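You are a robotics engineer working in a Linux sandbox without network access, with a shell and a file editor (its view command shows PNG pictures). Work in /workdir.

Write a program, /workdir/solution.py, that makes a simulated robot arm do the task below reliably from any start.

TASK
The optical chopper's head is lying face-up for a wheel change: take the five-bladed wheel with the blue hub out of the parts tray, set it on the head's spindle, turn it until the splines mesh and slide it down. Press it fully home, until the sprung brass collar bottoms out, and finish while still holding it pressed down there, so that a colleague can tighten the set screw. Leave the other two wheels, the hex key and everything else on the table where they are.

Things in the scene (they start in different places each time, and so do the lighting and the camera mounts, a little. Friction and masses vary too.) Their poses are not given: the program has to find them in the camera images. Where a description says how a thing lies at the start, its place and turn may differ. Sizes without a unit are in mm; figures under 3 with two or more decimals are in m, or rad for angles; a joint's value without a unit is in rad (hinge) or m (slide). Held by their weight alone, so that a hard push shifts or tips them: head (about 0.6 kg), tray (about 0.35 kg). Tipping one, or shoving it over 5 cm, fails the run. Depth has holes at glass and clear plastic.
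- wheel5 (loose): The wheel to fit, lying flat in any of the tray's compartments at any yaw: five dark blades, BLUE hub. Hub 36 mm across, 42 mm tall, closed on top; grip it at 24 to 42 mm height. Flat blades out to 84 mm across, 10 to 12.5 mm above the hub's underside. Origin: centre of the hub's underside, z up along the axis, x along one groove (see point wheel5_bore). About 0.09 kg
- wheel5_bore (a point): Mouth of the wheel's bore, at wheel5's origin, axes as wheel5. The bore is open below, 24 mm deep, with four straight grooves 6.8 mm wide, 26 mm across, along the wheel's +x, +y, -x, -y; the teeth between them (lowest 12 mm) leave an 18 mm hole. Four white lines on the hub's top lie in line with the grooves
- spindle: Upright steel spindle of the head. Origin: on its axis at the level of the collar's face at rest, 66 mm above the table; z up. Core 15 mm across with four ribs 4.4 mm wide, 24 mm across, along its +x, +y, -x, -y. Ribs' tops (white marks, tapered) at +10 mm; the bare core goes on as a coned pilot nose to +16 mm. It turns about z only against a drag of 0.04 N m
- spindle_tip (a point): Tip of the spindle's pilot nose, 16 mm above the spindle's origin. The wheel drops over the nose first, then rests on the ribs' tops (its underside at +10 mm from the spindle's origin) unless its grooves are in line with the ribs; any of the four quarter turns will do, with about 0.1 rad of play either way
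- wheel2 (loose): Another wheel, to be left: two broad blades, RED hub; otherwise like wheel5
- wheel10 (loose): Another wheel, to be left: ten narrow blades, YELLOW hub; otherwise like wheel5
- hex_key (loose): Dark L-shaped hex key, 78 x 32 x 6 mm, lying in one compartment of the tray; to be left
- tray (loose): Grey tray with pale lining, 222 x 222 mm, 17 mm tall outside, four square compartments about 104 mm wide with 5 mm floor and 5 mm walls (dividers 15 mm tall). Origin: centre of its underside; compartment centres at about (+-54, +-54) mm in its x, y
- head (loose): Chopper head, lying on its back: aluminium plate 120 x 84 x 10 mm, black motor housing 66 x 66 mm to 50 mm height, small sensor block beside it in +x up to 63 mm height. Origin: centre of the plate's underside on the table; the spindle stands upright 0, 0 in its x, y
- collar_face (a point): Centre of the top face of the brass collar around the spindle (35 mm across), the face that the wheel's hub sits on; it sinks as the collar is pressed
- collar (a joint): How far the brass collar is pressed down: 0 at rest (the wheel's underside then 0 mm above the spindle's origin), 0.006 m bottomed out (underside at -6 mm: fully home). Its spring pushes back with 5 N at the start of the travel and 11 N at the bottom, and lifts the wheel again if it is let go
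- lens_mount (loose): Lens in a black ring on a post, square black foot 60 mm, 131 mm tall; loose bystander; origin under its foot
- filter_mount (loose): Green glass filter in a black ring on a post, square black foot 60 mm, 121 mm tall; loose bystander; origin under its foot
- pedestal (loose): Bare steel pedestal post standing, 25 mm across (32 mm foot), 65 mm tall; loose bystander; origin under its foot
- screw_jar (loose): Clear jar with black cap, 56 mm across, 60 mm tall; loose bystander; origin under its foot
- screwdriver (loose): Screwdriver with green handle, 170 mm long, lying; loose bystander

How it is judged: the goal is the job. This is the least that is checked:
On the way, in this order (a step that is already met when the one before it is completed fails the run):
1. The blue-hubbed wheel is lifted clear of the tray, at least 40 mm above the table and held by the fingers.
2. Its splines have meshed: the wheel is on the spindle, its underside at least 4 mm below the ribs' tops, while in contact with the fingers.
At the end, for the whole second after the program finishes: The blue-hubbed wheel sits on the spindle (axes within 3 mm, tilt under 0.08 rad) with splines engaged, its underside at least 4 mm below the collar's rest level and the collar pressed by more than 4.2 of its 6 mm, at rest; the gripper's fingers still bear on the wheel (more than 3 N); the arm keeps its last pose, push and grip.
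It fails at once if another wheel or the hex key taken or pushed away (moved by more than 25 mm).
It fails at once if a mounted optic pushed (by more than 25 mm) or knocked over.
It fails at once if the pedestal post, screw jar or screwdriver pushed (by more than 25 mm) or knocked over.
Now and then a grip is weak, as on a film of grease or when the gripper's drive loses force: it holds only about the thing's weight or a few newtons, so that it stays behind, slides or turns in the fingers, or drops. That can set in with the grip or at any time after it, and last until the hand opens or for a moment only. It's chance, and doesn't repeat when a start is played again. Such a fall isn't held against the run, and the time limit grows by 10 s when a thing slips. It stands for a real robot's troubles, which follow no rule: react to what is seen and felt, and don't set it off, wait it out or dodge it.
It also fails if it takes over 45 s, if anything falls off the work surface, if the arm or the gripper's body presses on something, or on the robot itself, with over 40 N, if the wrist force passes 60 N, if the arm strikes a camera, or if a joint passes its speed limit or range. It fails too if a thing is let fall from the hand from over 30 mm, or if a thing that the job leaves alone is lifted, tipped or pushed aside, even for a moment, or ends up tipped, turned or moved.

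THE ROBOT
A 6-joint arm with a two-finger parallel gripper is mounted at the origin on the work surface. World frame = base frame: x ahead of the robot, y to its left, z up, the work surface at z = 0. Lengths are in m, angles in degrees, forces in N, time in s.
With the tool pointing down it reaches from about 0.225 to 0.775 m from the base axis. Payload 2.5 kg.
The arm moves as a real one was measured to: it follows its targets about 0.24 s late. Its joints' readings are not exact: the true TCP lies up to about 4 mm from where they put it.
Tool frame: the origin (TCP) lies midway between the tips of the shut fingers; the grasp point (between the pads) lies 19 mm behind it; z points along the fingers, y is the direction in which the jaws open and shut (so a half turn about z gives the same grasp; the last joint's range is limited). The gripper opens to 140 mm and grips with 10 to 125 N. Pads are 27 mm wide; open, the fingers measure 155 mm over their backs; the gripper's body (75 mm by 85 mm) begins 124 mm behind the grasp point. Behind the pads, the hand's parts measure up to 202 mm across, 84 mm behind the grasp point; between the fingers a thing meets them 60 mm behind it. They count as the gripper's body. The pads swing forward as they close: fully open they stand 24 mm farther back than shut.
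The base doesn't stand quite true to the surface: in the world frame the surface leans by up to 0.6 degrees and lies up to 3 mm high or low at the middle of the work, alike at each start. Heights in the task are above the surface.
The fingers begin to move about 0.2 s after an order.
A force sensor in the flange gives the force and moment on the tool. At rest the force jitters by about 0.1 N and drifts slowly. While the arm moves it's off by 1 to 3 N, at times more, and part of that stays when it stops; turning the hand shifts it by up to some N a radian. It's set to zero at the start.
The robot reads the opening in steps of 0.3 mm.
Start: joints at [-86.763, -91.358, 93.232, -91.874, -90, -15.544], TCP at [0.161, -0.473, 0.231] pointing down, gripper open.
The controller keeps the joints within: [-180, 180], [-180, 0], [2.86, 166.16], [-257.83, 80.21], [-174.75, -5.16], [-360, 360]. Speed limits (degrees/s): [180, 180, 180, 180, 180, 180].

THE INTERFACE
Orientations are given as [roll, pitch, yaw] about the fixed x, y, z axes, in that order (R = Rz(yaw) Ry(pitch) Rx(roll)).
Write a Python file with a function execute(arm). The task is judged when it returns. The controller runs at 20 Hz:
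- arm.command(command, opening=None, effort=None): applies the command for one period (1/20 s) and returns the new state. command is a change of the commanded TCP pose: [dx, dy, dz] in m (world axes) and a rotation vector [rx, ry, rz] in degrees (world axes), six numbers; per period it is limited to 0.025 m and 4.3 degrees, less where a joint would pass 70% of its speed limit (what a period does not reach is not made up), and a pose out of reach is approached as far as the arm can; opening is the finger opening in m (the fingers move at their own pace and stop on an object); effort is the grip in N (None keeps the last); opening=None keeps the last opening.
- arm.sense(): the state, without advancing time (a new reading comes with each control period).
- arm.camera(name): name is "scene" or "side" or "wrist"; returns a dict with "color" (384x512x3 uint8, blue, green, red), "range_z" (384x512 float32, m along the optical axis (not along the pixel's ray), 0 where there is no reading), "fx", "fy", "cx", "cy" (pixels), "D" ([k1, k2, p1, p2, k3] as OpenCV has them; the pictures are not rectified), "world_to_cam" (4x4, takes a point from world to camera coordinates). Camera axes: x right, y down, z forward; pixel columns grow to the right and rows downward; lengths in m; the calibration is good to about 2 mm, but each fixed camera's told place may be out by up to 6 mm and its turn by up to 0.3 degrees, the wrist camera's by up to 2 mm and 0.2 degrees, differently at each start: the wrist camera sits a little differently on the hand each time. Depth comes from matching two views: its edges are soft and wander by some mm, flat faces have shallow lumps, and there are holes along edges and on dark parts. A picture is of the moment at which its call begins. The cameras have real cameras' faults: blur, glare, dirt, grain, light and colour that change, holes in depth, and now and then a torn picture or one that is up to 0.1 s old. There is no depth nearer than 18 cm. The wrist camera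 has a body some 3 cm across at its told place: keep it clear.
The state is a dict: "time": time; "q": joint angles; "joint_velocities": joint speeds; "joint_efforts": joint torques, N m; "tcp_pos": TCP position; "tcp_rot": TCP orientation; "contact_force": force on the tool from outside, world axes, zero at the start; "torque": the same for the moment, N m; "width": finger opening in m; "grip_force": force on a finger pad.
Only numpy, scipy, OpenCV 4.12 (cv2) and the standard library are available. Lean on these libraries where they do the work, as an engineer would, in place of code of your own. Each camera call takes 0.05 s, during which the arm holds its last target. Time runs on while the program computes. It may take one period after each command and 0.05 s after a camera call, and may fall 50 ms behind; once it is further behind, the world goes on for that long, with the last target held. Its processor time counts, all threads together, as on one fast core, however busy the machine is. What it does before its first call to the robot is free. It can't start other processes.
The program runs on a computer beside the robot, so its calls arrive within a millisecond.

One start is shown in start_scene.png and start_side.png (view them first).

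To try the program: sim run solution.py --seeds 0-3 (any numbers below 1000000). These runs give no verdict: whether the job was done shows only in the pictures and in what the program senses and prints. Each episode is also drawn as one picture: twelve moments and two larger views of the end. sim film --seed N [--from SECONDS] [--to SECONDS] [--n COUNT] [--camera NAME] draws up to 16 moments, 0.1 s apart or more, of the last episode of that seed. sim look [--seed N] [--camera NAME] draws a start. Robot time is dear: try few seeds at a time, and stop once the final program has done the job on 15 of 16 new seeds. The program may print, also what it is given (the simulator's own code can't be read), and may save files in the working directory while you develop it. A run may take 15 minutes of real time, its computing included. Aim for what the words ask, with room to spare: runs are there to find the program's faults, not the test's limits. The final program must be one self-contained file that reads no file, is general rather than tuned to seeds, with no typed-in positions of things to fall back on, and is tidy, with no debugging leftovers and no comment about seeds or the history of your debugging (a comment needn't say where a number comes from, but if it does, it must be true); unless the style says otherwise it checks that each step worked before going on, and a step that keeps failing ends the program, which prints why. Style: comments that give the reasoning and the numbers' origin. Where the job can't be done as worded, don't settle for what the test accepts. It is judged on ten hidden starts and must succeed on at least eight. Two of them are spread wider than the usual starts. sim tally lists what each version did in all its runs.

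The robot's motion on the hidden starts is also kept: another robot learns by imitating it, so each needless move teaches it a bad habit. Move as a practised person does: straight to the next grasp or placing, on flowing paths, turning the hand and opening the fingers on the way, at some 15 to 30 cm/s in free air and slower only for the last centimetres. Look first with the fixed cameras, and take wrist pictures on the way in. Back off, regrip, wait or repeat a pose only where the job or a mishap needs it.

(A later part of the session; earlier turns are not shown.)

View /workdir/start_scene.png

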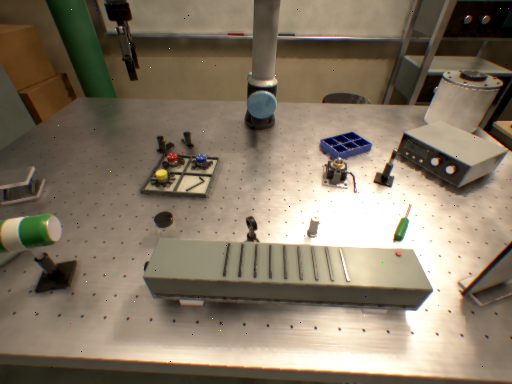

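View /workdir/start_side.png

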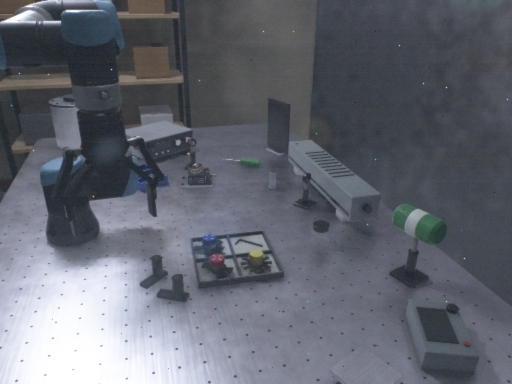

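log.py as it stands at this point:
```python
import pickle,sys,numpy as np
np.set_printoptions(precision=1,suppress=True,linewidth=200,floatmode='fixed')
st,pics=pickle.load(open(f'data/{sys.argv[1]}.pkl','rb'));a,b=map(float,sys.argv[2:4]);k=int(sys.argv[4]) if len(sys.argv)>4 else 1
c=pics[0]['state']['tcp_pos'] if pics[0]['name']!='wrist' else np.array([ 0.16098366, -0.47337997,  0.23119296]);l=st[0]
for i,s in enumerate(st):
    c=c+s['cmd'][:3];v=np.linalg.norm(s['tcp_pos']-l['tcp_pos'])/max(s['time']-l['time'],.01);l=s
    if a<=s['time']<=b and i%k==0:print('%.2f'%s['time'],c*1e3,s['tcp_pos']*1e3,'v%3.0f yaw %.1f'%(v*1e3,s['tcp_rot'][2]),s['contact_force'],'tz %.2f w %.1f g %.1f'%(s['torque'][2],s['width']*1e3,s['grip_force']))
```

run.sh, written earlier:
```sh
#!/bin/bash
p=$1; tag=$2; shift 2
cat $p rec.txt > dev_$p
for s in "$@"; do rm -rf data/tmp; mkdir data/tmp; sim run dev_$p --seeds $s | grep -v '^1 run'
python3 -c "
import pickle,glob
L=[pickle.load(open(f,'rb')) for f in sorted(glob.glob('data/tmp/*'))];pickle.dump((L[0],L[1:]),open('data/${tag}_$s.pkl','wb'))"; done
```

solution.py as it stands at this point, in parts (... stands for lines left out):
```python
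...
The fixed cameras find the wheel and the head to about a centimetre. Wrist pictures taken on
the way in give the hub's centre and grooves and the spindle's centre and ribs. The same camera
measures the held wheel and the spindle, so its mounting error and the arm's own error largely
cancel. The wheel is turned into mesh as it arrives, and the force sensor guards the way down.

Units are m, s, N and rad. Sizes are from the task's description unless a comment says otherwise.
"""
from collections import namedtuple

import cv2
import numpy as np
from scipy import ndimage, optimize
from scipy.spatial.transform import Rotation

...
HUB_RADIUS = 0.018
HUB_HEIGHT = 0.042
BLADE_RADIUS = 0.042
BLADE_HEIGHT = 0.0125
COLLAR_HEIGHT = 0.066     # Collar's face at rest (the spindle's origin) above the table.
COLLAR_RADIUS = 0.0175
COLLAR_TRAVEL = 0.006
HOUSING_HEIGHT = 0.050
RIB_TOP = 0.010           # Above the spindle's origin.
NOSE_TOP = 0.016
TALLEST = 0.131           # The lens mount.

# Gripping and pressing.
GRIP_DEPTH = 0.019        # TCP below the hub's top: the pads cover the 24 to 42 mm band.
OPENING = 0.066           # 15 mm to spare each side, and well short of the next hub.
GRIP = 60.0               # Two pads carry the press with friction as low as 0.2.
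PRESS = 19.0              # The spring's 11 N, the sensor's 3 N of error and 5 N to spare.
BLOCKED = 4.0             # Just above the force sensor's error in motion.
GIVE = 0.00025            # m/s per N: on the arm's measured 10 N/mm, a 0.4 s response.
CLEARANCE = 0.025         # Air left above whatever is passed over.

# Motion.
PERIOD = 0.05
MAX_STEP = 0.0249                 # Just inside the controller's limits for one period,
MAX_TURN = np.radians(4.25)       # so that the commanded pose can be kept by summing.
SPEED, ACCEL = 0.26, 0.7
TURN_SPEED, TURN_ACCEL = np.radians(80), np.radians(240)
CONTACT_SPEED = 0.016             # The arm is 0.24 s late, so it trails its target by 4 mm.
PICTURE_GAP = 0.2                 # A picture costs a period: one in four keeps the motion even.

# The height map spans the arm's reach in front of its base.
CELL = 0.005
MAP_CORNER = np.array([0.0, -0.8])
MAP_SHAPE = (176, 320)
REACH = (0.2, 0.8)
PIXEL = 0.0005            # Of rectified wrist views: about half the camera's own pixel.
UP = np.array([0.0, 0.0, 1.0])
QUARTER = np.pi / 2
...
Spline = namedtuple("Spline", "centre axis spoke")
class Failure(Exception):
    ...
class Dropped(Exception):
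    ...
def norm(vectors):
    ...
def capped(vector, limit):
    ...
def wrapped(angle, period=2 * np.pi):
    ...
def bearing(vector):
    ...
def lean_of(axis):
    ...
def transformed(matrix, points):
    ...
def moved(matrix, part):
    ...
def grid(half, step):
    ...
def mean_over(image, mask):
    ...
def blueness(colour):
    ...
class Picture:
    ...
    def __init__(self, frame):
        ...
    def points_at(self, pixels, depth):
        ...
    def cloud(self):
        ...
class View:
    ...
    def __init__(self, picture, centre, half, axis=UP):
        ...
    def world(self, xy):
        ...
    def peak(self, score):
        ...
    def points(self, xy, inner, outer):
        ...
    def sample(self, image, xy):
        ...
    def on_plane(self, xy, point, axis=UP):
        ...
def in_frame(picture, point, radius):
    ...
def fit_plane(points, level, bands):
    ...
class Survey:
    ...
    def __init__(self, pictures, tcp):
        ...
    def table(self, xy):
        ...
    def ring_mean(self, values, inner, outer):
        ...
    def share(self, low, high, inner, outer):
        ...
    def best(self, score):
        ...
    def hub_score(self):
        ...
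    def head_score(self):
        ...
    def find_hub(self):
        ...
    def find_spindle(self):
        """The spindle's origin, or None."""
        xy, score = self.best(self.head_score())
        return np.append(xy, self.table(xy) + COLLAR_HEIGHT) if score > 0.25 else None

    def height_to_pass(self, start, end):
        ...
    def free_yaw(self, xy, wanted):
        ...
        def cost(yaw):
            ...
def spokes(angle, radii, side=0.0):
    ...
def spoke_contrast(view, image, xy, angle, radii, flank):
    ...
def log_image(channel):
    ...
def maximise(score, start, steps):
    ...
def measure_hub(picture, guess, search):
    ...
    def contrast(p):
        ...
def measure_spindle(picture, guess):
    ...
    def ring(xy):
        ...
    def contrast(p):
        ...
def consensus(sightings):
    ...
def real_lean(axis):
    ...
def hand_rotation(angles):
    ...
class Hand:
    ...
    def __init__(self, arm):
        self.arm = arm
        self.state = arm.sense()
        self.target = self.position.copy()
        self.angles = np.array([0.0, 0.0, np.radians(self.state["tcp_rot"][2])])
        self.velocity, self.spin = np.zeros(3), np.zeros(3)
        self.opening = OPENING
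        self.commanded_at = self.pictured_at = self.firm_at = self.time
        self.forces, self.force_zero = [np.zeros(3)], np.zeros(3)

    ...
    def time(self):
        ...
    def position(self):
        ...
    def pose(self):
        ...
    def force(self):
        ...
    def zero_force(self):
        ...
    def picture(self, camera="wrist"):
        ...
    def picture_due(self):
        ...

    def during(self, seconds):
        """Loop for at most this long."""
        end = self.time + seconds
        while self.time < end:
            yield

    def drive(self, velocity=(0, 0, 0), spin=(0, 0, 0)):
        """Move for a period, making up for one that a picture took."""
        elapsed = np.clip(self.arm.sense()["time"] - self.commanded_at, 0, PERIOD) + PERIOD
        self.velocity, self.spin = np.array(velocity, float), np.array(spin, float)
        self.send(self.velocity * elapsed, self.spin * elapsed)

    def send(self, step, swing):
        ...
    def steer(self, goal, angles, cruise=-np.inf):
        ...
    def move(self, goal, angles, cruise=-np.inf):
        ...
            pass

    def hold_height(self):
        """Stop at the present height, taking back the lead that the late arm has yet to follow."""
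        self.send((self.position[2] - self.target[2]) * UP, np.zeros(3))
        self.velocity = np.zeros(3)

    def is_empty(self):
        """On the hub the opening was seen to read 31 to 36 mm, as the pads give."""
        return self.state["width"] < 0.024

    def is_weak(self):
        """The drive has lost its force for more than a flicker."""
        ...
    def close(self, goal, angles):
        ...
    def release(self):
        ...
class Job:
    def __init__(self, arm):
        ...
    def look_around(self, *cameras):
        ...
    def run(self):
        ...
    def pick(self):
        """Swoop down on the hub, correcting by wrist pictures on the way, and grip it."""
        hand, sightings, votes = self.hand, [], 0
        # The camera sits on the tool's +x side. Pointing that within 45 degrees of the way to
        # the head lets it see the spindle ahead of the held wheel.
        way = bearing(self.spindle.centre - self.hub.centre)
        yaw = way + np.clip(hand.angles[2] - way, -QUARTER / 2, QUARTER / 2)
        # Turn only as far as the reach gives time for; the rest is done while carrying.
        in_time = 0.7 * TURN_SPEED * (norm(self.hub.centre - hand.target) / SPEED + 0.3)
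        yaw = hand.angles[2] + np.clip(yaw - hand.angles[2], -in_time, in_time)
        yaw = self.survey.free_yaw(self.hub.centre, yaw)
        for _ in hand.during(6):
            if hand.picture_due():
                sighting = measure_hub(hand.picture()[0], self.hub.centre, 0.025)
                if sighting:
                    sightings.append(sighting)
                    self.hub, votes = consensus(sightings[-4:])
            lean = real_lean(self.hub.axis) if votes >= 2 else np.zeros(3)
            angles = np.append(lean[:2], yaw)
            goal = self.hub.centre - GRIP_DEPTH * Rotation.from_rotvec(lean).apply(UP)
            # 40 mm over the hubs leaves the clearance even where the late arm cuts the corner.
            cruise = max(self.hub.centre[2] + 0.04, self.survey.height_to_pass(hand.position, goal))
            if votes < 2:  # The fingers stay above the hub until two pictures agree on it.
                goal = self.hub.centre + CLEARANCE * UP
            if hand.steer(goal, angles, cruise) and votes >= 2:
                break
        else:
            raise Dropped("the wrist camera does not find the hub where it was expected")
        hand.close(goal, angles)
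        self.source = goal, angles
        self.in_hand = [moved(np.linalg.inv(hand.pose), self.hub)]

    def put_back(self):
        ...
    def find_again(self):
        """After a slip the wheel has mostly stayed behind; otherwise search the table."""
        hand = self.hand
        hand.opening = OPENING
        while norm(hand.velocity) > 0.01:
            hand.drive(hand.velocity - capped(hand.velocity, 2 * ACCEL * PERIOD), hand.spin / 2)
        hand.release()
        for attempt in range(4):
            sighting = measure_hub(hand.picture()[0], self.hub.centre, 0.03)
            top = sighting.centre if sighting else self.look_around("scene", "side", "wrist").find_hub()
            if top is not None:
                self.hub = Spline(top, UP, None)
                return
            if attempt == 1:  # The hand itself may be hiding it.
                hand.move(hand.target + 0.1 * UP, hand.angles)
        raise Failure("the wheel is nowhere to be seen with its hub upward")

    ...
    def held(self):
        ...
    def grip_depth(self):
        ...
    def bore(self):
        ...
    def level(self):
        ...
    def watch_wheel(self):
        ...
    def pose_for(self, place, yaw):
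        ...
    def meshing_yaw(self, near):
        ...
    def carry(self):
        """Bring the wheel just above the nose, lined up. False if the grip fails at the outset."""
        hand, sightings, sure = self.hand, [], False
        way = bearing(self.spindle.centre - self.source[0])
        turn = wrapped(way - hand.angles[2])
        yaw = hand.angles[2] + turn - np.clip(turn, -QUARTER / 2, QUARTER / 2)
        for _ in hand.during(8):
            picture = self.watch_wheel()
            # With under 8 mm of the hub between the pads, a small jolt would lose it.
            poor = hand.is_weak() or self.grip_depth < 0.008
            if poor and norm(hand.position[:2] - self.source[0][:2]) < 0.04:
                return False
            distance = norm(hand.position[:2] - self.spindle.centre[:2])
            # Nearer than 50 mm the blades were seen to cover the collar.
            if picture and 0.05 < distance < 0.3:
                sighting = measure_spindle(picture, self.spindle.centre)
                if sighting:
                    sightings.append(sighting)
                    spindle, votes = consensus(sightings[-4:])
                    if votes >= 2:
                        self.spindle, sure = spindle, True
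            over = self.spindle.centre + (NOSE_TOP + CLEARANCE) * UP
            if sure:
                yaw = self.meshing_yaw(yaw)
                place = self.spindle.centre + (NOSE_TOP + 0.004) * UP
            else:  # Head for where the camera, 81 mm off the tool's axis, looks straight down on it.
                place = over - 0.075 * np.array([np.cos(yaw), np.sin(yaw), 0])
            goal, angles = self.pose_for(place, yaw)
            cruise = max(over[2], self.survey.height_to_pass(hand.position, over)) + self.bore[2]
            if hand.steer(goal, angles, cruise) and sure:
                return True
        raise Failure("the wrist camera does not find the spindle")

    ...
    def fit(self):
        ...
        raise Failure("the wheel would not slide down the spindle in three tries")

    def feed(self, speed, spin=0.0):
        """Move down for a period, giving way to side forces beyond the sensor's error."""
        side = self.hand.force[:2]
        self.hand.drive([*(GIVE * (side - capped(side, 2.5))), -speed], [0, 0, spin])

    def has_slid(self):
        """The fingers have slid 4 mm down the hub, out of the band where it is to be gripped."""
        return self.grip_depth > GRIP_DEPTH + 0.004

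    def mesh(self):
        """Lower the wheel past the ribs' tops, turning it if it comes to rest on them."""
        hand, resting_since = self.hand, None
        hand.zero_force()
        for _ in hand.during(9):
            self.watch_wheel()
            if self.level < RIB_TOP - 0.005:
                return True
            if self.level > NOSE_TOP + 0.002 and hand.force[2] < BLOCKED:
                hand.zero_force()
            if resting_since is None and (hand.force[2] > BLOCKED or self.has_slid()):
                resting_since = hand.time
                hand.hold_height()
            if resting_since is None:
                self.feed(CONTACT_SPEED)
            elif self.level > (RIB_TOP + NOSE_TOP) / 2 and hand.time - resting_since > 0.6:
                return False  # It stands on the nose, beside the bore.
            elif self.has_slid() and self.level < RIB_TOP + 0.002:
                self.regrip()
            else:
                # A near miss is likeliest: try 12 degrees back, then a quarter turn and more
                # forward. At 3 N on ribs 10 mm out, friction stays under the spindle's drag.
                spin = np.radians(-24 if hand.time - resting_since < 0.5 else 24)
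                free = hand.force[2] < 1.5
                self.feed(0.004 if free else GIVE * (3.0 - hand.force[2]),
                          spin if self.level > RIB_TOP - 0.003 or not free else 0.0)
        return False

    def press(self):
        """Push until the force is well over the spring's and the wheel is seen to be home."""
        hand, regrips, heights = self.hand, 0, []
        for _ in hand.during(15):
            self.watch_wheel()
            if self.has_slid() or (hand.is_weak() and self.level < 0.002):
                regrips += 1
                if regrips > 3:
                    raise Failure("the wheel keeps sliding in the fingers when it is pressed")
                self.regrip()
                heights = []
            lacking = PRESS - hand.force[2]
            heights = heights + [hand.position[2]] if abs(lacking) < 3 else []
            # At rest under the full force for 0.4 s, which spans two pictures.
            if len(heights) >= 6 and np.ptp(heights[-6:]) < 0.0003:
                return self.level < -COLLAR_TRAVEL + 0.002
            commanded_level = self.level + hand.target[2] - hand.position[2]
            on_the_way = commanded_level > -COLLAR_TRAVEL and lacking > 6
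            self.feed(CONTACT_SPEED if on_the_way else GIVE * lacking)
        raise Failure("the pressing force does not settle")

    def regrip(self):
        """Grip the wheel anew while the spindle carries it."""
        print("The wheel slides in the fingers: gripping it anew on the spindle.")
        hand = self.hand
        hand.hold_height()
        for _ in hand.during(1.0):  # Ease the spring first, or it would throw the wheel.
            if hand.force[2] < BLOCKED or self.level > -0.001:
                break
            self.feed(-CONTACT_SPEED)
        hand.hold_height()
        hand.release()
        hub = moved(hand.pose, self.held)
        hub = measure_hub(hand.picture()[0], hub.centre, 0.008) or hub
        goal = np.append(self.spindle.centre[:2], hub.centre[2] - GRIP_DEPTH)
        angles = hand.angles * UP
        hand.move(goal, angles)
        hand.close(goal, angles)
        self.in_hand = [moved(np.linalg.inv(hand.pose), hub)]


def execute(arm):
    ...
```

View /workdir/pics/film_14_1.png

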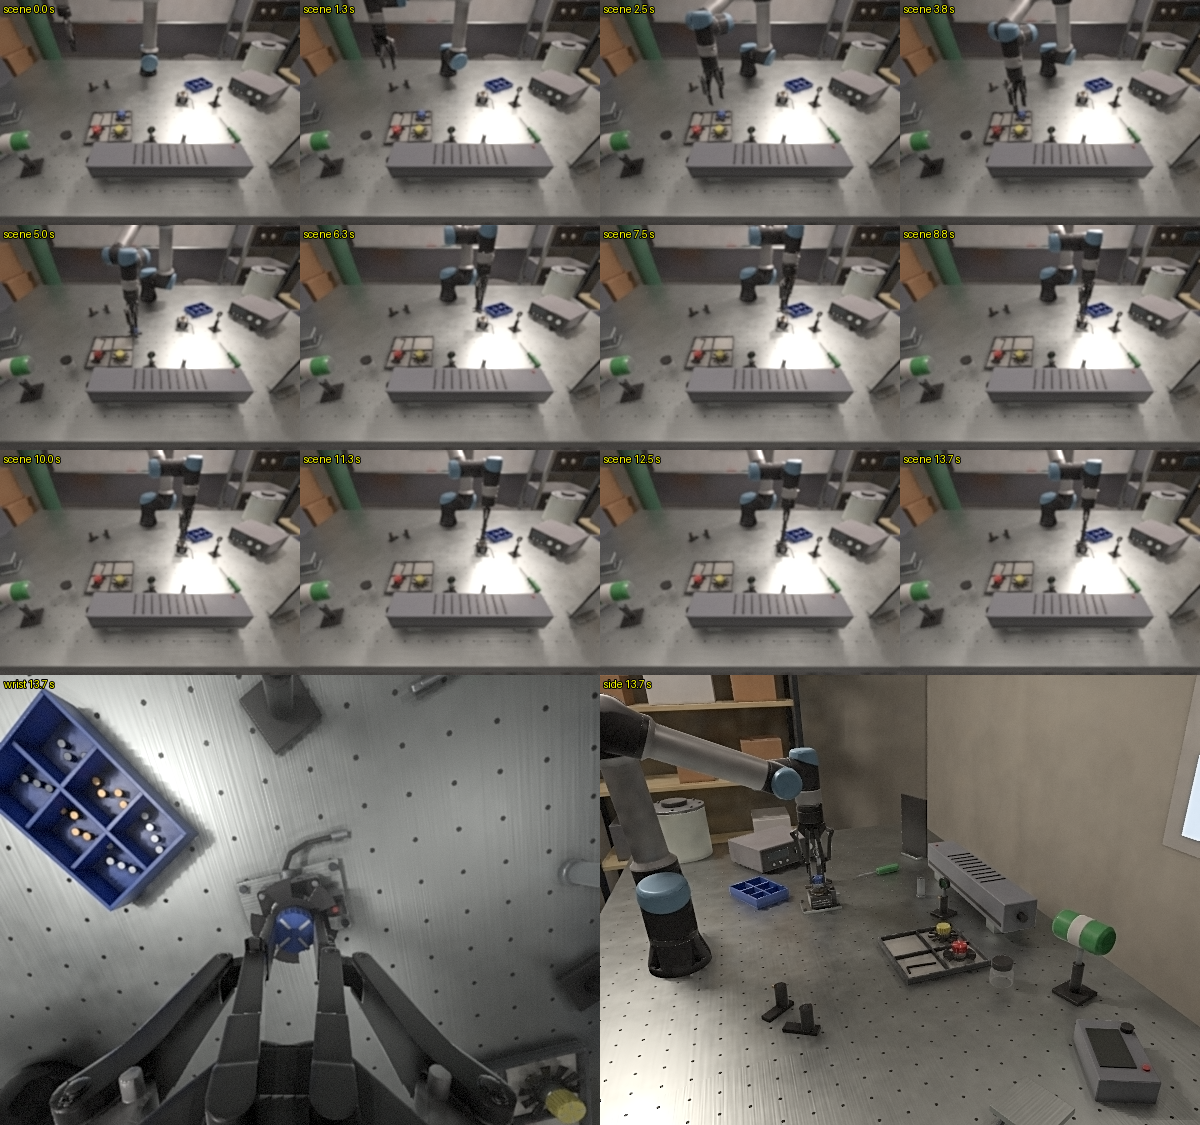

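```bash
cd /workdir; cat > lag.py <<'E'
import pickle,numpy as np,sys
np.set_printoptions(precision=2,suppress=True,linewidth=200)
def load(n):
    st,_=pickle.load(open(f'data/{n}.pkl','rb'))
    t=np.array([s['time'] for s in st]);k=np.round((t-t[0])/.05).astype(int)
    U=np.zeros((k[-1]+21,3));U[k+20]=[s['cmd'][:3] for s in st];C=U.cumsum(0)+[0.16098366,-0.47337997,0.23119296]
    P=np.array([s['tcp_pos'] for s in st])
    A=np.stack([U[k+20-j] for j in range(20)],-1)
    return t,A,C[k+20]-P,st
t,A,L,_=load('p1_0');m=(t<3.8)|(t>6);w=np.linalg.lstsq(A[m].reshape(-1,20),L[m].ravel(),rcond=None)[0];print(w)
t,A,L,st=load(sys.argv[1])
for i in range(0,125,2):print('%.2f'%t[i],(L[i]-A[i]@w)*1e3,st[i]['cmd']*[1e3,1e3,1e3,1,1,1],st[i]['joint_velocities'].round())
E
python3 lag.py a_1; sim tally | tail -4
```

```text
[ 0.95  0.97  0.79  0.59  0.42  0.29  0.18  0.12  0.08  0.06  0.05  0.04  0.02  0.01  0.   -0.   -0.01 -0.01  0.03 -0.  ]
0.23 [ 0.17  0.15 -0.07] [ 3.9   3.22 -1.4   0.   -0.    1.8 ] [ 0. -0.  0.  0.  0. -0.]
0.38 [ 0.39  0.35 -0.12] [11.7   9.67 -4.2  -0.    0.    4.25] [  4.  -2.   3.  -2.   0. -10.]
0.47 [-0.13  0.09  0.06] [ 9.66  7.98 -3.47  0.   -0.    4.  ] [ 11.  -5.   9.  -4.   0. -24.]
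0.62 [-0.56  0.13  0.08] [ 9.6   8.05 -3.48  0.    0.    4.  ] [ 19.  -7.  14.  -7.  -0. -29.]
0.78 [-0.15  1.04 -0.23] [18.51 15.13 -6.96  0.    0.    4.25] [ 23.  -6.  15.  -8.   0. -34.]
0.88 [-0.85  0.77 -0.05] [ 9.66  7.9  -3.63  0.    0.    4.  ] [ 27.  -6.  15. -10.   0. -33.]
1.02 [-1.22  0.58  0.08] [ 9.62  8.02 -3.48 -0.   -0.    4.  ] [ 27.  -3.  12. -10.  -0. -30.]
1.18 [-0.38  1.41 -0.21] [18.41 15.4  -6.63  0.3  -0.28  4.23] [ 27.  -0.  10.  -9.  -0. -32.]
1.27 [-1.15  0.85  0.04] [ 9.61  8.04 -3.46  0.25 -0.3   3.98] [ 29.   2.   8.  -9.   3. -32.]
1.43 [-0.82  1.03  0.04] [ 9.61  8.04 -3.46  0.21 -0.35  3.98] [ 26.   4.   5.  -9.   4. -31.]
1.57 [-0.37  1.54 -0.23] [18.46 15.38 -6.54 -0.24 -0.02  4.24] [ 24.   7.   3.  -9.   5. -34.]
1.68 [-1.14  0.93  0.08] [ 9.64  8.03 -3.42 -0.21 -0.    3.99] [ 30.   9.   2. -11.   2. -31.]
1.82 [-0.57  1.28 -0.1 ] [ 9.63  8.03 -3.43 -0.19  0.01  4.  ] [ 30.  11.  -1. -11.  -1. -28.]
1.98 [-0.11  1.75 -0.36] [18.45 15.37 -6.59 -0.19  0.03  4.25] [ 28.  13.  -4. -10.  -2. -30.]
2.08 [-0.97  1.07 -0.13] [ 9.63  8.02 -3.44 -0.16  0.05  4.  ] [ 31.  17.  -7. -11.  -2. -30.]
2.23 [-0.45  1.37 -0.32] [ 9.63  8.02 -3.48 -0.13  0.05  3.43] [ 28.  18.  -9.  -9.  -2. -30.]
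2.38 [-0.01  1.83 -0.62] [18.5  15.23 -6.77 -0.15  0.08  4.25] [ 25.  19. -12.  -7.  -2. -28.]
2.48 [-1.03  1.02 -0.48] [ 6.16  5.07 -6.26 -0.06  0.04  1.99] [ 26.  22. -15.  -7.  -2. -27.]
2.62 [-0.46  1.19 -0.34] [ 3.05  2.47 -4.64 -0.02  0.02  0.71] [ 19.  19.  -8. -11.  -2. -23.]
2.77 [-0.25  0.62 -0.11] [ 1.72  1.31 -0.45 -0.01  0.01  0.3 ] [ 11.  14.  -3. -10.  -1. -13.]
2.88 [-0.41 -0.05  0.06] [-1.47 -1.27  4.06 -0.    0.    0.03] [ 6.  8. -3. -5. -1. -8.]
3.02 [ 0.45  0.21 -0.01] [-4.79 -4.08  6.56 -0.    0.    0.01] [-1. -2. -2.  5. -0. -5.]
3.17 [-0.32 -0.11  0.01] [-8.99 -7.67  3.12 -0.    0.    0.  ] [ -6. -10.   0.   9.  -0.  -8.]
3.27 [-0.37 -0.02 -0.  ] [-1.74 -1.51 -2.14 -0.    0.    0.  ] [-10. -11.   5.   6.  -0. -10.]
3.42 [ 0.07  0.55 -0.42] [ 2.27  1.86 -2.05 -0.    0.    0.  ] [-6. -4.  6. -1. -0. -6.]
3.58 [-0.14  0.13 -0.68] [  4.9    4.08 -13.15  -0.     0.     0.  ] [ 1.  3.  2. -5.  0.  0.]
3.67 [-0.49  0.02  0.05] [-0.39 -0.33 -6.79 -0.    0.    0.  ] [  3.   8.   4. -13.   0.   3.]
3.83 [-0.31  0.07  0.64] [-0.11 -0.09 -3.25 -0.    0.    0.  ] [  1.   8.   8. -16.   0.   1.]
3.98 [-0.06  0.07 -0.08] [-0.02 -0.01 -2.2  -0.    0.    0.  ] [  0.   6.   6. -12.   0.   0.]
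4.08 [ 0.15  0.16 -0.12] [-0.   -0.   -0.21 -0.    0.    0.  ] [ 0.  3.  4. -8.  0.  0.]
4.17 [0.06 0.05 0.13] [-0.   -0.   -0.09 -0.    0.    0.  ] [ 0.  2.  2. -4. -0. -0.]
4.28 [0.09 0.05 0.14] [-0.   -0.   -0.04 -0.    0.    0.  ] [ 0.  1.  1. -2. -0.  0.]
4.42 [-0.75  0.59 -1.33] [-2.78  4.18  1.49 -0.    0.    1.8 ] [ 0.  0.  0. -1.  0. -0.]
4.53 [-1.    0.7  -1.13] [-4.17  6.27  2.28 -0.    0.    0.41] [ 1. -3.  4.  0.  0. -7.]
4.67 [0.14 0.06 0.24] [-6.88 10.36  3.78 -0.    0.    0.08] [  5. -11.  10.   1.  -0.  -3.]
4.83 [-0.52  0.24 -0.01] [-13.17  19.85   7.27  -0.     0.     0.07] [ 10. -19.  16.   3.   0.   5.]
4.92 [-0.32 -0.4  -0.39] [-6.87 10.36  3.79 -0.    0.    0.01] [ 14. -25.  19.   6.   0.  11.]
5.08 [-0.39 -0.91 -0.73] [-6.87 10.36  3.79 -0.    0.    0.  ] [ 15. -24.  17.   8.  -0.  14.]
5.22 [-1.18 -0.18 -0.47] [-13.17  19.85   7.27  -0.     0.     0.  ] [ 16. -23.  14.   9.  -0.  15.]
5.33 [-0.73 -0.86 -0.65] [-6.87 10.36  3.8  -0.    0.    0.  ] [ 20. -25.  13.  12.   0.  20.]
5.47 [-0.84 -0.9  -0.61] [-6.88 10.36  3.79 -0.    0.    0.  ] [ 20. -22.  10.  12.  -0.  20.]
5.62 [-1.29 -0.52 -0.33] [-12.82  19.33   7.07  -0.     0.     0.  ] [ 22. -20.   7.  13.   0.  21.]
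5.72 [-0.6  -1.46 -0.57] [-4.92  7.42  2.71 -0.    0.    0.  ] [ 25. -19.   5.  14.   0.  25.]
5.88 [-0.86 -0.68 -0.28] [-1.18 10.96  2.45 -0.    0.   -1.8 ] [ 23. -12.   0.  12.  -0.  29.]
6.03 [-0.96  0.03 -0.18] [ 2.65 23.79  1.2   0.   -0.   -4.25] [27. -1. -7.  7. -0. 48.]
6.12 [-0.86  0.14 -0.14] [ 1.02  9.1   0.3   0.   -0.   -2.6 ] [ 30.   8. -11.   3.  -0.  66.]
6.28 [-0.93  3.17  0.05] [ 0.66  6.17 -1.41  0.   -0.   -1.53] [ 25.  11. -11.   0.  -0.  66.]
6.42 [-0.3   4.12  0.  ] [ 0.22  2.18 -0.73  0.   -0.   -1.3 ] [18. 10. -8. -2.  0. 50.]
6.53 [0.27 3.93 0.11] [-0.42 -3.87  1.27  0.   -0.   -0.13] [10.  6. -4. -2.  0. 33.]
6.67 [0.28 5.01 0.3 ] [-0.46 -3.88  1.2   0.   -0.   -0.02] [-3. -3.  0.  2. -0.  7.]
6.83 [0.36 4.55 0.17] [ 0.26  2.2  -0.68  0.   -0.    0.21] [-7. -5.  2.  3. -0. -3.]
6.92 [0.23 3.81 0.21] [ 0.72  6.08 -1.88  0.   -0.    0.02] [-2. -1.  0.  1. -0. -1.]
7.08 [0.27 4.49 0.32] [ 0.24  2.09 -1.62  0.   -0.    0.02] [ 6.  5. -0. -5.  0.  6.]
7.22 [0.36 4.33 0.48] [-0.41 -3.52  3.84  0.   -0.    0.04] [ 5.  5.  0. -5.  0.  5.]
7.33 [0.59 4.5  0.11] [-0.36 -3.12  0.81  0.   -0.    0.  ] [-0. -1. -1.  1.  0. -1.]
7.47 [0.37 4.31 0.32] [ 0.04  0.33 -0.11  0.   -0.   -0.02] [-4. -3.  2.  1.  0. -4.]
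7.62 [0.42 4.47 0.21] [ 0.49  4.23 -3.45  0.   -0.   -0.02] [-1. -1.  1. -0. -0. -1.]
7.72 [0.29 4.09 0.07] [-0.29 -2.48 -3.29  0.   -0.   -0.  ] [ 2.  2.  2. -4.  0.  2.]
7.88 [0.44 4.63 0.39] [ 0.    0.02 -0.89  0.   -0.    0.  ] [ 0.  2.  5. -7. -0.  0.]
8.03 [0.44 4.28 0.25] [ 0.   0.  -1.6  0.   0.   0. ] [-0.  2.  4. -5. -0.  0.]
8.12 [0.43 4.35 0.1 ] [ 0.   0.  -0.8  0.   0.   0. ] [-0.  1.  3. -4. -0.  0.]
8.28 [0.45 4.37 0.33] [ 0.   0.  -0.8  0.   0.   0. ] [ 0.  1.  2. -3. -0.  0.]
8.43 [0.44 4.32 0.14] [ 0.   0.  -1.6  0.   0.   0. ] [-0.  1.  2. -2. -0.  0.]
version 4, dev_probe1.py: 1 runs, on seeds 4; peak wrist force 9 N, highest fall 0 mm, largest shift of a thing to be left alone 0 mm
version 5, dev_solution.py: 2 runs, on seeds 1,8; peak wrist force 28 N, highest fall 0 mm, largest shift of a thing to be left alone 9 mm
version 6, dev_solution.py: 1 runs, on seeds 1; peak wrist force 22 N, highest fall 0 mm, largest shift of a thing to be left alone 9 mm
The program as it stands hasn't run.
```

```bash
cd /workdir; python3 - <<'E'
s=open('solution.py').read()
a=s.index('    def drive(');b=s.index('    def is_empty')
s=s[:a]+'''    def periods_due(self):
        """Periods that the next command stands for: two if a picture has just taken one."""
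        return 2 if self.arm.sense()["time"] - self.commanded_at > PERIOD / 2 else 1

    def send(self, step, swing):
        """Command as much of a change as the controller is sure to carry out in full."""
        # The last joint has to undo the base's turn as well as make the hand's own.
        last_joint = swing[2] - (bearing(self.target + step) - bearing(self.target))
        share = 1 / max(1, norm(step) / MAX_STEP, norm(swing) / MAX_TURN,
                        abs(last_joint) / MAX_JOINT_STEP)
        step, angles = share * step, self.angles + share * swing
        turn = (hand_rotation(angles) * hand_rotation(self.angles).inv()).as_rotvec(degrees=True)
        self.state = self.arm.command([*step, *turn], opening=self.opening, effort=GRIP)
        self.target, self.angles, self.commanded_at = self.target + step, angles, self.time
        self.forces.append(np.asarray(self.state["contact_force"]))
        if self.state["grip_force"] > GRIP / 2:
            self.firm_at = self.time

    def forget_path(self):
        self.trail = deque([np.append(self.target, self.angles)] * SMOOTHING, SMOOTHING)

    def drive(self, velocity=(0, 0, 0), yaw_rate=0.0):
        """Move for a period without smoothing, which would delay the answer to a contact."""
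        elapsed = self.periods_due() * PERIOD
        self.send(np.multiply(velocity, elapsed), yaw_rate * elapsed * UP)
        self.forget_path()

    def hold_height(self):
        """Stop at the present height, taking back what the late arm has yet to follow."""
        self.send((self.position[2] - self.target[2]) * UP, np.zeros(3))
        self.forget_path()

    def steer(self, goal, angles, cruise=None):
        """One period on the way to a goal; returns whether the commanded pose has arrived.

        A lead point runs up to the cruise height, across, and down on the goal (or straight to it,
        if there is no such height). The hand is sent to the mean of its last places, which rounds
        the corners, ramps the speed and cannot overshoot.
        """
        for _ in range(self.periods_due()):
            lead, lead_angles = np.split(self.trail[-1], 2)
            offset, speed = goal - lead, SPEED
            if cruise is not None and norm(offset[:2]) > 0.004:
                offset[2] = max(cruise, goal[2]) - lead[2]
                if offset[2] > 0.005:  # Straight up, slanting off over the last 50 mm.
                    offset[:2] = capped(offset[:2], offset[2] * max(0.0, 1 - offset[2] / 0.05))
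            elif cruise is not None and offset[2] < 0:
                # The way down outlasts the smoothing, so that its last part is plumb.
                speed = np.clip((cruise - goal[2]) / (1.4 * SMOOTHING * PERIOD), 0.03, SPEED)
            step = capped(offset, SPEED * PERIOD)
            step[2] = max(step[2], -speed * PERIOD)
            swing = capped(angles - lead_angles, TURN_SPEED * PERIOD)
            self.trail.append(np.append(lead + step, lead_angles + swing))
        position, turned = np.split(np.mean(self.trail, axis=0), 2)
        self.send(position - self.target, turned - self.angles)
        return norm(goal - self.target) < 0.0015 and norm(angles - self.angles) < np.radians(1)

    def move(self, goal, angles):
        while not self.steer(goal, angles):
            pass

    def halt(self):
        self.move(*np.split(self.trail[-1], 2))

'''+s[b:]
def R(a,b):
    global s
    assert s.count(a)==1,a
    s=s.replace(a,b)
R("import namedtuple","import deque, namedtuple")
R("        self.velocity, self.spin = np.zeros(3), np.zeros(3)\n","        self.forget_path()\n")
a=s.index('MAX_STEP =');b=s.index('CONTACT_SPEED =')
s=s[:a]+'''SPEED = 0.25
TURN_SPEED = np.radians(62)       # What three commands in four periods can deliver.
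SMOOTHING = 7                     # Periods: full speed in 0.35 s, or 0.7 m/s^2.
# The commanded pose is kept by summing the steps, so the controller must never cut one short.
MAX_TURN = np.radians(4.25)       # It allows 4.3 degrees a period,
MAX_JOINT_STEP = np.radians(5.8)  # and 6.3 for a joint (70 % of 180 degrees/s),
MAX_STEP = 0.018                  # about what this step asks of the elbow at full reach.
'''+s[b:]
R('''        while norm(hand.velocity) > 0.01:
            hand.drive(hand.velocity - capped(hand.velocity, 2 * ACCEL * PERIOD), hand.spin / 2)
''','''        hand.halt()
''')
R("in_time = 0.7 * TURN_SPEED * (norm(self.hub.centre - hand.target) / SPEED + 0.3)","in_time = 0.9 * TURN_SPEED * norm(self.hub.centre - hand.target) / SPEED")
R('''                goal = self.hub.centre + CLEARANCE * UP
''','''                goal = np.append(goal[:2], cruise)
''')
R('''            else:  # Head for where the camera, 81 mm off the tool's axis, looks straight down on it.
                place = over - 0.075 * np.array([np.cos(yaw), np.sin(yaw), 0])''','''            else:  # Until two pictures agree, go no further than the collar stays in view.
                place = over - 0.07 * np.array([np.cos(way), np.sin(way), 0])''')
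a=s.index('    def feed(');b=s.index('    def has_slid')
s=s[:a]+s[b:]
R('''            if resting_since is None:
                self.feed(CONTACT_SPEED)''','''            if resting_since is None:
                hand.drive(-CONTACT_SPEED * UP)''')
R('''                free = hand.force[2] < 1.5
                self.feed(0.004 if free else GIVE * (3.0 - hand.force[2]),
                          spin if self.level > RIB_TOP - 0.003 or not free else 0.0)
''','''                free = hand.force[2] < 1.5
                sink = 0.005 if free else GIVE * (3.0 - hand.force[2])
                # Giving way to side forces above the sensor's error lets the nose centre the wheel.
                side = hand.force[:2] - capped(hand.force[:2], 2.0)
                meshing = free and self.level < RIB_TOP - 0.002
                hand.drive([*(GIVE * side), -sink], 0.0 if meshing else spin)
''')
R("self.feed(CONTACT_SPEED if on_the_way else GIVE * lacking)","hand.drive(-UP * (CONTACT_SPEED if on_the_way else GIVE * lacking))")
R("self.feed(-CONTACT_SPEED)","hand.drive(CONTACT_SPEED * UP)")
R("GIVE = 0.00025            # m/s per N: on the arm's measured 10 N/mm, a 0.4 s response.","GIVE = 0.00015            # m/s per N: slower than the arm's lag on its measured 10 to 20 N/mm.")
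R("if score > 0.25 else","if score > 0.4 else")
open('solution.py','w').write(s)
E
./run.sh solution.py b 8 2; python3 log.py b_8 1.8 20;sim tally | tail -2
```

```text
seed 8: ran (9.55 s, 0.1 s of it while the program computed)
  peaks (forces smoothed over 0.04 s; joint_speed as a share of its limit): {'wrist_N': 17.11, 'joint_speed': 0.38}
  printed:
    Holding the wheel home: underside at -5.8 mm, pressed with 18 N.
seed 8 drawn, picture: /workdir/pics/film_17_8.png
seed 2: ran (10.09 s, 0.09 s of it while the program computed)
  peaks (forces smoothed over 0.04 s; joint_speed as a share of its limit): {'wrist_N': 19.7, 'joint_speed': 0.29}
  printed:
    Holding the wheel home: underside at -5.8 mm, pressed with 19 N.
seed 2 drawn, picture: /workdir/pics/film_18_2.png
1.80 [ 430.7 -233.6  142.0] [ 388.2 -273.8  156.8] v236 yaw 6.1 [7.7 1.3 0.6] tz -0.07 w 66.0 g 0.0
1.85 [ 442.0 -223.3  138.2] [ 396.9 -266.0  153.9] v242 yaw 9.1 [ 7.4  1.0 -0.0] tz -0.08 w 66.0 g 0.0
1.95 [ 454.9 -211.6  133.8] [ 415.7 -249.1  147.6] v260 yaw 15.5 [ 9.6  2.2 -0.1] tz -0.07 w 66.0 g 0.0
2.00 [ 467.8 -199.8  129.5] [ 424.1 -241.3  144.7] v237 yaw 18.5 [ 8.3  2.2 -0.0] tz -0.07 w 66.0 g 0.0
2.05 [ 477.9 -190.7  126.1] [ 433.0 -233.3  141.7] v246 yaw 21.4 [ 8.0  2.0 -1.3] tz -0.07 w 66.0 g 0.0
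2.15 [ 490.8 -178.9  121.8] [ 451.8 -216.2  135.4] v262 yaw 27.2 [10.3  2.6 -0.6] tz -0.05 w 66.0 g 0.0
2.20 [ 503.7 -167.2  117.5] [ 460.2 -208.5  132.5] v235 yaw 29.5 [9.6 2.7 0.4] tz -0.06 w 66.0 g 0.0
2.25 [ 513.8 -158.0  114.1] [ 469.0 -200.5  129.6] v244 yaw 31.5 [ 9.5  3.2 -0.1] tz -0.06 w 66.0 g 0.0
2.35 [ 526.7 -146.3  109.8] [ 487.8 -183.6  123.4] v261 yaw 34.5 [11.0  3.6 -0.2] tz -0.05 w 66.0 g 0.0
2.40 [ 539.7 -134.5  105.4] [ 496.2 -175.8  120.5] v235 yaw 35.5 [10.3  3.8 -0.5] tz -0.05 w 66.0 g 0.0
2.45 [ 549.7 -125.4  102.1] [ 504.9 -167.9  117.6] v243 yaw 36.2 [9.1 3.4 0.1] tz -0.06 w 66.0 g 0.0
2.55 [ 562.7 -113.7   97.7] [ 523.7 -150.9  111.5] v261 yaw 37.0 [10.1  4.4 -0.5] tz -0.07 w 66.0 g 0.0
2.60 [ 575.6 -101.9   93.4] [ 532.1 -143.2  108.6] v235 yaw 37.2 [ 9.4  3.0 -1.0] tz -0.07 w 66.0 g 0.0
2.65 [582.8 -95.3  90.1] [ 540.8 -135.3  105.7] v243 yaw 37.3 [ 8.8  3.2 -0.4] tz -0.06 w 66.0 g 0.0
2.75 [592.8 -86.2  82.5] [ 559.0 -118.8   99.5] v253 yaw 37.5 [ 9.4  4.7 -0.6] tz -0.05 w 66.0 g 0.0
2.80 [595.9 -83.4  78.0] [ 566.6 -111.7   96.5] v218 yaw 37.6 [10.5  3.3  0.4] tz -0.06 w 66.0 g 0.0
2.85 [597.7 -81.7  73.1] [ 573.9 -105.0   93.0] v209 yaw 37.6 [ 9.4  3.3 -0.2] tz -0.06 w 66.0 g 0.0
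2.95 [598.2 -81.2  61.8] [585.3 -94.1  85.0] v177 yaw 37.6 [10.6  4.1 -0.6] tz -0.06 w 66.0 g 0.0
3.00 [598.1 -81.2  55.8] [589.2 -90.3  81.0] v135 yaw 37.7 [10.0  3.3  0.2] tz -0.05 w 66.0 g 0.0
3.05 [598.1 -81.1  49.8] [592.2 -87.5  76.2] v126 yaw 37.7 [9.5 3.7 0.6] tz -0.06 w 66.0 g 0.0
3.15 [598.0 -81.0  39.0] [595.4 -84.1  65.2] v120 yaw 37.7 [ 9.6  4.5 -0.3] tz -0.06 w 66.0 g 0.0
3.20 [598.0 -81.0  34.9] [596.4 -83.1  60.1] v105 yaw 37.7 [10.0  4.6  0.7] tz -0.06 w 66.0 g 0.0
3.25 [598.0 -80.9  31.6] [597.1 -82.5  54.7] v110 yaw 37.7 [10.0  3.7 -0.4] tz -0.06 w 66.0 g 0.0
3.35 [597.9 -80.8  27.7] [597.6 -81.6  44.4] v104 yaw 37.7 [10.0  4.3 -0.9] tz -0.08 w 66.0 g 0.0
3.40 [597.8 -80.7  27.1] [597.7 -81.4  40.3] v 81 yaw 37.7 [9.3 3.7 0.2] tz -0.05 w 66.0 g 0.0
3.45 [597.8 -80.7  27.1] [597.8 -81.2  36.8] v 71 yaw 37.6 [ 9.5  4.5 -0.4] tz -0.07 w 66.0 g 0.0
3.50 [597.8 -80.6  27.1] [597.8 -81.0  33.9] v 58 yaw 37.6 [ 9.6  3.6 -0.4] tz -0.06 w 66.0 g 0.0
3.55 [597.8 -80.6  27.1] [597.8 -80.9  31.8] v 42 yaw 37.6 [ 9.8  3.9 -0.4] tz -0.05 w 66.0 g 0.0
3.60 [597.7 -80.6  27.1] [597.8 -80.8  30.3] v 31 yaw 37.6 [10.0  3.7 -0.4] tz -0.06 w 56.0 g 0.0
3.65 [597.7 -80.6  27.1] [597.8 -80.8  29.2] v 21 yaw 37.6 [ 9.9  4.1 -0.2] tz -0.07 w 43.6 g 0.0
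3.70 [597.7 -80.6  27.1] [597.9 -80.8  28.7] v 10 yaw 37.6 [ 5.9  5.3 22.5] tz -0.05 w 32.3 g 54.9
3.80 [597.7 -80.6  32.4] [598.5 -80.9  28.9] v  6 yaw 37.7 [ 7.2  5.0 17.4] tz -0.05 w 32.3 g 60.2
3.85 [597.7 -80.6  37.8] [598.4 -80.9  29.0] v  3 yaw 37.6 [9.8 3.8 8.8] tz -0.07 w 32.3 g 59.6
3.90 [597.7 -80.6  44.9] [598.0 -80.7  29.4] v 13 yaw 37.6 [ 9.9  4.5 -2.1] tz -0.08 w 32.3 g 58.8
4.00 [597.8 -80.2  62.9] [597.6 -80.5  34.1] v 47 yaw 37.6 [ 9.7  3.2 -1.2] tz -0.05 w 32.3 g 58.8
4.05 [598.0 -79.1  76.8] [597.6 -80.5  37.9] v 76 yaw 37.6 [ 9.2  4.6 -2.5] tz -0.06 w 32.3 g 58.8
4.10 [598.3 -77.0  88.8] [597.5 -80.4  43.9] v120 yaw 37.6 [ 9.5  4.1 -3.2] tz -0.07 w 32.3 g 58.8
4.20 [599.3 -70.8 105.7] [598.3 -79.6  61.3] v174 yaw 37.6 [ 8.9  3.6 -0.4] tz -0.07 w 32.3 g 58.8
4.25 [600.5 -63.3 116.4] [598.6 -78.6  70.0] v175 yaw 37.6 [ 9.9  3.3 -2.0] tz -0.08 w 32.3 g 58.8
4.30 [601.8 -55.2 122.0] [598.9 -76.7  79.3] v191 yaw 37.6 [ 9.8  2.8 -1.4] tz -0.05 w 32.3 g 58.8
4.40 [604.2 -38.2 127.3] [600.5 -69.3  98.1] v203 yaw 37.6 [10.1  4.3  0.1] tz -0.07 w 32.3 g 58.9
4.45 [606.1 -23.9 129.0] [601.2 -64.6 105.5] v176 yaw 37.6 [10.4  2.1 -0.3] tz -0.06 w 32.3 g 58.9
4.50 [607.6 -11.5 129.1] [602.2 -57.9 111.7] v183 yaw 37.2 [ 9.8  2.0 -0.3] tz -0.06 w 32.3 g 58.9
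4.60 [609.5   6.4 129.2] [604.7 -39.8 120.6] v203 yaw 35.9 [9.5 4.3 0.7] tz -0.06 w 32.3 g 58.9
4.65 [611.2  24.3 129.4] [605.8 -30.9 123.3] v189 yaw 35.0 [ 9.6  2.6 -0.1] tz -0.06 w 32.3 g 58.9
4.70 [612.5  38.2 129.5] [607.0 -20.7 125.2] v208 yaw 33.5 [ 9.4  3.5 -0.8] tz -0.08 w 32.3 g 58.9
4.80 [614.1  56.1 128.8] [609.7   3.1 127.5] v240 yaw 29.3 [ 9.9  4.5 -1.2] tz -0.08 w 32.3 g 58.9
4.85 [614.8  64.6 127.9] [610.8  14.1 128.1] v222 yaw 27.1 [9.8 2.6 0.4] tz -0.07 w 32.3 g 58.9
4.90 [615.3  69.9 126.7] [611.9  25.3 128.4] v224 yaw 24.8 [ 9.8  2.7 -0.2] tz -0.07 w 32.3 g 58.9
5.00 [615.7  75.1 123.4] [613.7  45.5 128.0] v203 yaw 20.7 [ 8.8  3.2 -0.9] tz -0.10 w 32.3 g 58.8
5.05 [615.6  75.1 121.2] [614.3  53.1 127.5] v153 yaw 19.1 [ 8.3  2.4 -0.4] tz -0.07 w 32.3 g 58.8
5.10 [615.6  75.1 119.1] [614.8  59.4 126.5] v127 yaw 17.8 [ 8.7  2.7 -0.9] tz -0.07 w 32.3 g 58.8
5.20 [615.5  75.2 114.9] [615.2  67.7 123.6] v 88 yaw 16.0 [ 8.8  2.3 -0.8] tz -0.09 w 32.3 g 58.8
5.25 [615.4  75.2 113.1] [615.3  70.1 122.1] v 58 yaw 15.4 [ 9.1  2.3 -0.8] tz -0.07 w 32.3 g 58.8
5.30 [615.4  75.2 111.6] [615.4  71.8 120.3] v 49 yaw 15.0 [ 8.8  1.5 -1.1] tz -0.07 w 32.3 g 58.8
5.40 [615.4  75.2 109.6] [615.4  73.7 116.5] v 43 yaw 14.4 [ 8.1  1.4 -1.0] tz -0.08 w 32.3 g 58.8
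5.45 [615.4  75.2 108.8] [615.4  74.2 114.9] v 33 yaw 14.2 [ 8.7  1.9 -0.4] tz -0.08 w 32.3 g 58.8
5.50 [615.4  75.2 108.0] [615.4  74.6 113.5] v 30 yaw 14.1 [ 8.8  2.0 -1.0] tz -0.07 w 32.3 g 58.8
5.60 [615.4  75.2 106.4] [615.4  74.9 110.9] v 26 yaw 14.0 [ 8.6  1.8 -1.2] tz -0.09 w 32.3 g 58.8
5.65 [615.4  75.2 105.6] [615.4  75.0 109.9] v 20 yaw 14.0 [ 8.4  1.6 -0.9] tz -0.06 w 32.3 g 58.8
5.70 [615.4  75.2 104.8] [615.4  75.1 109.0] v 19 yaw 13.9 [ 8.5  1.5 -1.5] tz -0.10 w 32.3 g 58.8
5.80 [615.4  75.2 103.2] [615.4  75.2 107.1] v 18 yaw 13.9 [ 8.8  2.0 -1.1] tz -0.08 w 32.3 g 58.8
5.85 [615.4  75.2 102.4] [615.4  75.2 106.3] v 16 yaw 13.9 [ 8.6  1.1 -0.6] tz -0.09 w 32.3 g 58.8
5.90 [615.4  75.2 101.6] [615.4  75.2 105.5] v 17 yaw 13.9 [ 8.5  1.8 -0.5] tz -0.07 w 32.3 g 58.8
6.00 [615.4  75.2 100.0] [615.4  75.2 103.8] v 17 yaw 13.9 [ 8.4  1.1 -0.5] tz -0.07 w 32.3 g 58.8
6.05 [615.4  75.2  99.2] [615.4  75.2 103.0] v 15 yaw 13.9 [ 8.1  0.5 -0.7] tz -0.06 w 32.3 g 58.8
6.10 [615.4  75.2  98.4] [615.4  75.2 102.2] v 16 yaw 13.9 [ 8.4  1.0 -0.4] tz -0.09 w 32.3 g 58.8
6.20 [615.4  75.2  96.8] [615.4  75.2 100.6] v 17 yaw 13.9 [ 8.8  1.5 -0.9] tz -0.09 w 32.3 g 58.8
6.25 [615.4  75.2  96.0] [615.4  75.2  99.8] v 15 yaw 13.9 [ 8.8  1.2 -0.8] tz -0.07 w 32.3 g 58.8
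6.30 [615.4  75.2  95.2] [615.4  75.2  99.0] v 16 yaw 13.9 [ 8.7  1.8 -0.3] tz -0.10 w 32.3 g 58.8
6.40 [615.4  75.2  93.6] [615.4  75.2  97.4] v 17 yaw 13.9 [ 8.7  1.6 -1.0] tz -0.08 w 32.3 g 58.8
6.45 [615.4  75.2  92.8] [615.4  75.2  96.6] v 15 yaw 13.9 [ 8.9  1.9 -0.7] tz -0.08 w 32.3 g 58.8
6.50 [615.4  75.2  92.0] [615.4  75.2  95.8] v 16 yaw 13.9 [ 9.1  1.2 -0.7] tz -0.07 w 32.3 g 58.9
6.60 [615.4  75.2  90.4] [615.4  75.2  94.2] v 17 yaw 13.9 [ 8.3  1.1 -1.0] tz -0.07 w 32.3 g 58.9
6.65 [615.4  75.2  89.6] [615.4  75.2  93.4] v 15 yaw 13.9 [ 8.2  1.3 -0.9] tz -0.09 w 32.3 g 58.9
6.70 [615.4  75.2  88.8] [615.4  75.2  92.6] v 16 yaw 13.9 [ 8.4  1.7 -1.2] tz -0.09 w 32.3 g 58.9
6.80 [615.4  75.2  87.2] [615.3  75.2  91.0] v 17 yaw 13.9 [ 8.5  1.5 -1.0] tz -0.08 w 32.3 g 58.9
6.85 [615.4  75.2  86.4] [615.3  75.2  90.2] v 15 yaw 13.9 [ 8.3  1.6 -0.9] tz -0.08 w 32.3 g 58.9
6.90 [615.4  75.2  85.6] [615.3  75.2  89.4] v 16 yaw 13.9 [ 8.9  1.8 -0.7] tz -0.10 w 32.3 g 58.9
7.00 [615.4  75.2  84.0] [615.4  75.3  88.1] v 13 yaw 13.9 [6.2 2.3 5.4] tz -0.07 w 32.3 g 59.4
7.05 [615.4  75.2  83.2] [615.5  75.3  87.5] v 13 yaw 13.9 [6.4 2.7 5.6] tz -0.09 w 32.3 g 59.4
7.10 [615.4  75.2  82.4] [615.6  75.2  86.8] v 15 yaw 13.9 [5.9 2.8 6.5] tz -0.07 w 32.3 g 59.5
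7.20 [615.4  75.2  82.3] [615.6  75.2  85.3] v 15 yaw 13.9 [5.5 1.8 8.1] tz -0.07 w 32.3 g 59.6
7.25 [615.4  75.2  82.2] [615.6  75.2  84.6] v 12 yaw 13.9 [5.8 1.6 8.4] tz -0.07 w 32.3 g 59.7
7.30 [615.4  75.2  82.1] [615.7  75.2  84.2] v  9 yaw 13.9 [5.7 1.9 8.5] tz -0.06 w 32.3 g 59.7
7.40 [615.4  75.2  82.0] [615.7  75.2  83.6] v  6 yaw 13.9 [ 5.1  1.3 10.0] tz -0.07 w 32.3 g 59.8
7.45 [615.4  75.2  81.9] [615.7  75.2  83.4] v  4 yaw 13.9 [ 5.5  1.6 10.0] tz -0.07 w 32.3 g 59.8
7.50 [615.4  75.2  81.9] [615.7  75.2  83.2] v  3 yaw 13.9 [ 5.4  1.7 10.7] tz -0.08 w 32.3 g 59.8
7.60 [615.4  75.2  81.8] [615.8  75.2  83.0] v  2 yaw 13.9 [ 4.6  1.7 12.5] tz -0.07 w 32.3 g 59.9
7.65 [615.4  75.2  81.7] [615.8  75.2  83.0] v  0 yaw 13.9 [ 4.2  1.9 13.3] tz -0.05 w 32.3 g 60.0
7.70 [615.4  75.2  81.7] [615.9  75.2  83.0] v  1 yaw 13.9 [ 4.7  1.8 13.5] tz -0.05 w 32.3 g 60.0
7.80 [615.4  75.2  81.6] [615.9  75.2  83.0] v  1 yaw 13.9 [ 4.6  1.8 14.6] tz -0.09 w 32.3 g 60.1
7.85 [615.4  75.2  81.6] [615.9  75.2  83.0] v  1 yaw 13.9 [ 4.4  2.0 14.8] tz -0.07 w 32.3 g 60.1
7.90 [615.4  75.2  81.6] [616.0  75.2  83.0] v  0 yaw 13.9 [ 4.4  1.8 14.9] tz -0.07 w 32.3 g 60.2
8.00 [615.4  75.2  81.5] [616.0  75.2  82.9] v  0 yaw 13.9 [ 4.2  1.7 15.8] tz -0.08 w 32.3 g 60.2
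8.05 [615.4  75.2  81.5] [616.0  75.2  82.9] v  0 yaw 13.9 [ 4.3  1.8 16.2] tz -0.07 w 32.3 g 60.2
8.10 [615.4  75.2  81.5] [616.0  75.2  82.9] v  0 yaw 13.9 [ 4.0  1.7 16.4] tz -0.06 w 32.3 g 60.2
8.20 [615.4  75.2  81.5] [616.0  75.2  82.9] v  0 yaw 13.9 [ 4.2  1.6 16.9] tz -0.06 w 32.3 g 60.3
8.25 [615.4  75.2  81.5] [616.0  75.2  82.9] v  0 yaw 13.9 [ 4.2  1.7 16.6] tz -0.05 w 32.3 g 60.3
version 7, dev_solution.py: 2 runs, on seeds 2,8; peak wrist force 20 N, highest fall 0 mm, largest shift of a thing to be left alone 0 mm
The program as it stands hasn't run.
```

```bash
cd /workdir; ./run.sh solution.py b 0 1 3 4 5 6; sim tally | tail -2
```

```text
seed 0: ran (11.24 s, 0.09 s of it while the program computed)
  peaks (forces smoothed over 0.04 s; joint_speed as a share of its limit): {'wrist_N': 17.44, 'joint_speed': 0.28}
  printed:
    Holding the wheel home: underside at -6.1 mm, pressed with 18 N.
seed 0 drawn, picture: /workdir/pics/film_19_0.png
seed 1: ran (10.02 s, 0.07 s of it while the program computed)
  peaks (forces smoothed over 0.04 s; joint_speed as a share of its limit): {'wrist_N': 18.37, 'joint_speed': 0.49}
  printed:
    Holding the wheel home: underside at -5.7 mm, pressed with 19 N.
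seed 1 drawn, picture: /workdir/pics/film_20_1.png
seed 3: ran (9.4 s, 0.1 s of it while the program computed)
  peaks (forces smoothed over 0.04 s; joint_speed as a share of its limit): {'wrist_N': 25.23, 'joint_speed': 0.49}
  printed:
    Holding the wheel home: underside at -6.0 mm, pressed with 18 N.
seed 3 drawn, picture: /workdir/pics/film_21_3.png
seed 4: ran (12.15 s, 0.1 s of it while the program computed)
  peaks (forces smoothed over 0.04 s; joint_speed as a share of its limit): {'wrist_N': 18.9, 'joint_speed': 0.45}
  printed:
    The wheel slides in the fingers: gripping it anew on the spindle.
    Holding the wheel home: underside at -5.9 mm, pressed with 20 N.
seed 4 drawn, picture: /workdir/pics/film_22_4.png
seed 5: ran (9.78 s, 0.08 s of it while the program computed)
  peaks (forces smoothed over 0.04 s; joint_speed as a share of its limit): {'wrist_N': 18.62, 'joint_speed': 0.21}
  printed:
    Holding the wheel home: underside at -5.7 mm, pressed with 18 N.
seed 5 drawn, picture: /workdir/pics/film_23_5.png
seed 6: ran (10.95 s, 0.1 s of it while the program computed)
  peaks (forces smoothed over 0.04 s; joint_speed as a share of its limit): {'wrist_N': 18.36, 'joint_speed': 0.23}
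  printed:
    Holding the wheel home: underside at -5.7 mm, pressed with 18 N.
seed 6 drawn, picture: /workdir/pics/film_24_6.png
version 7, dev_solution.py: 8 runs, on seeds 0-6,8; peak wrist force 25 N, highest fall 0 mm, largest shift of a thing to be left alone 0 mm
The program as it stands hasn't run.
```

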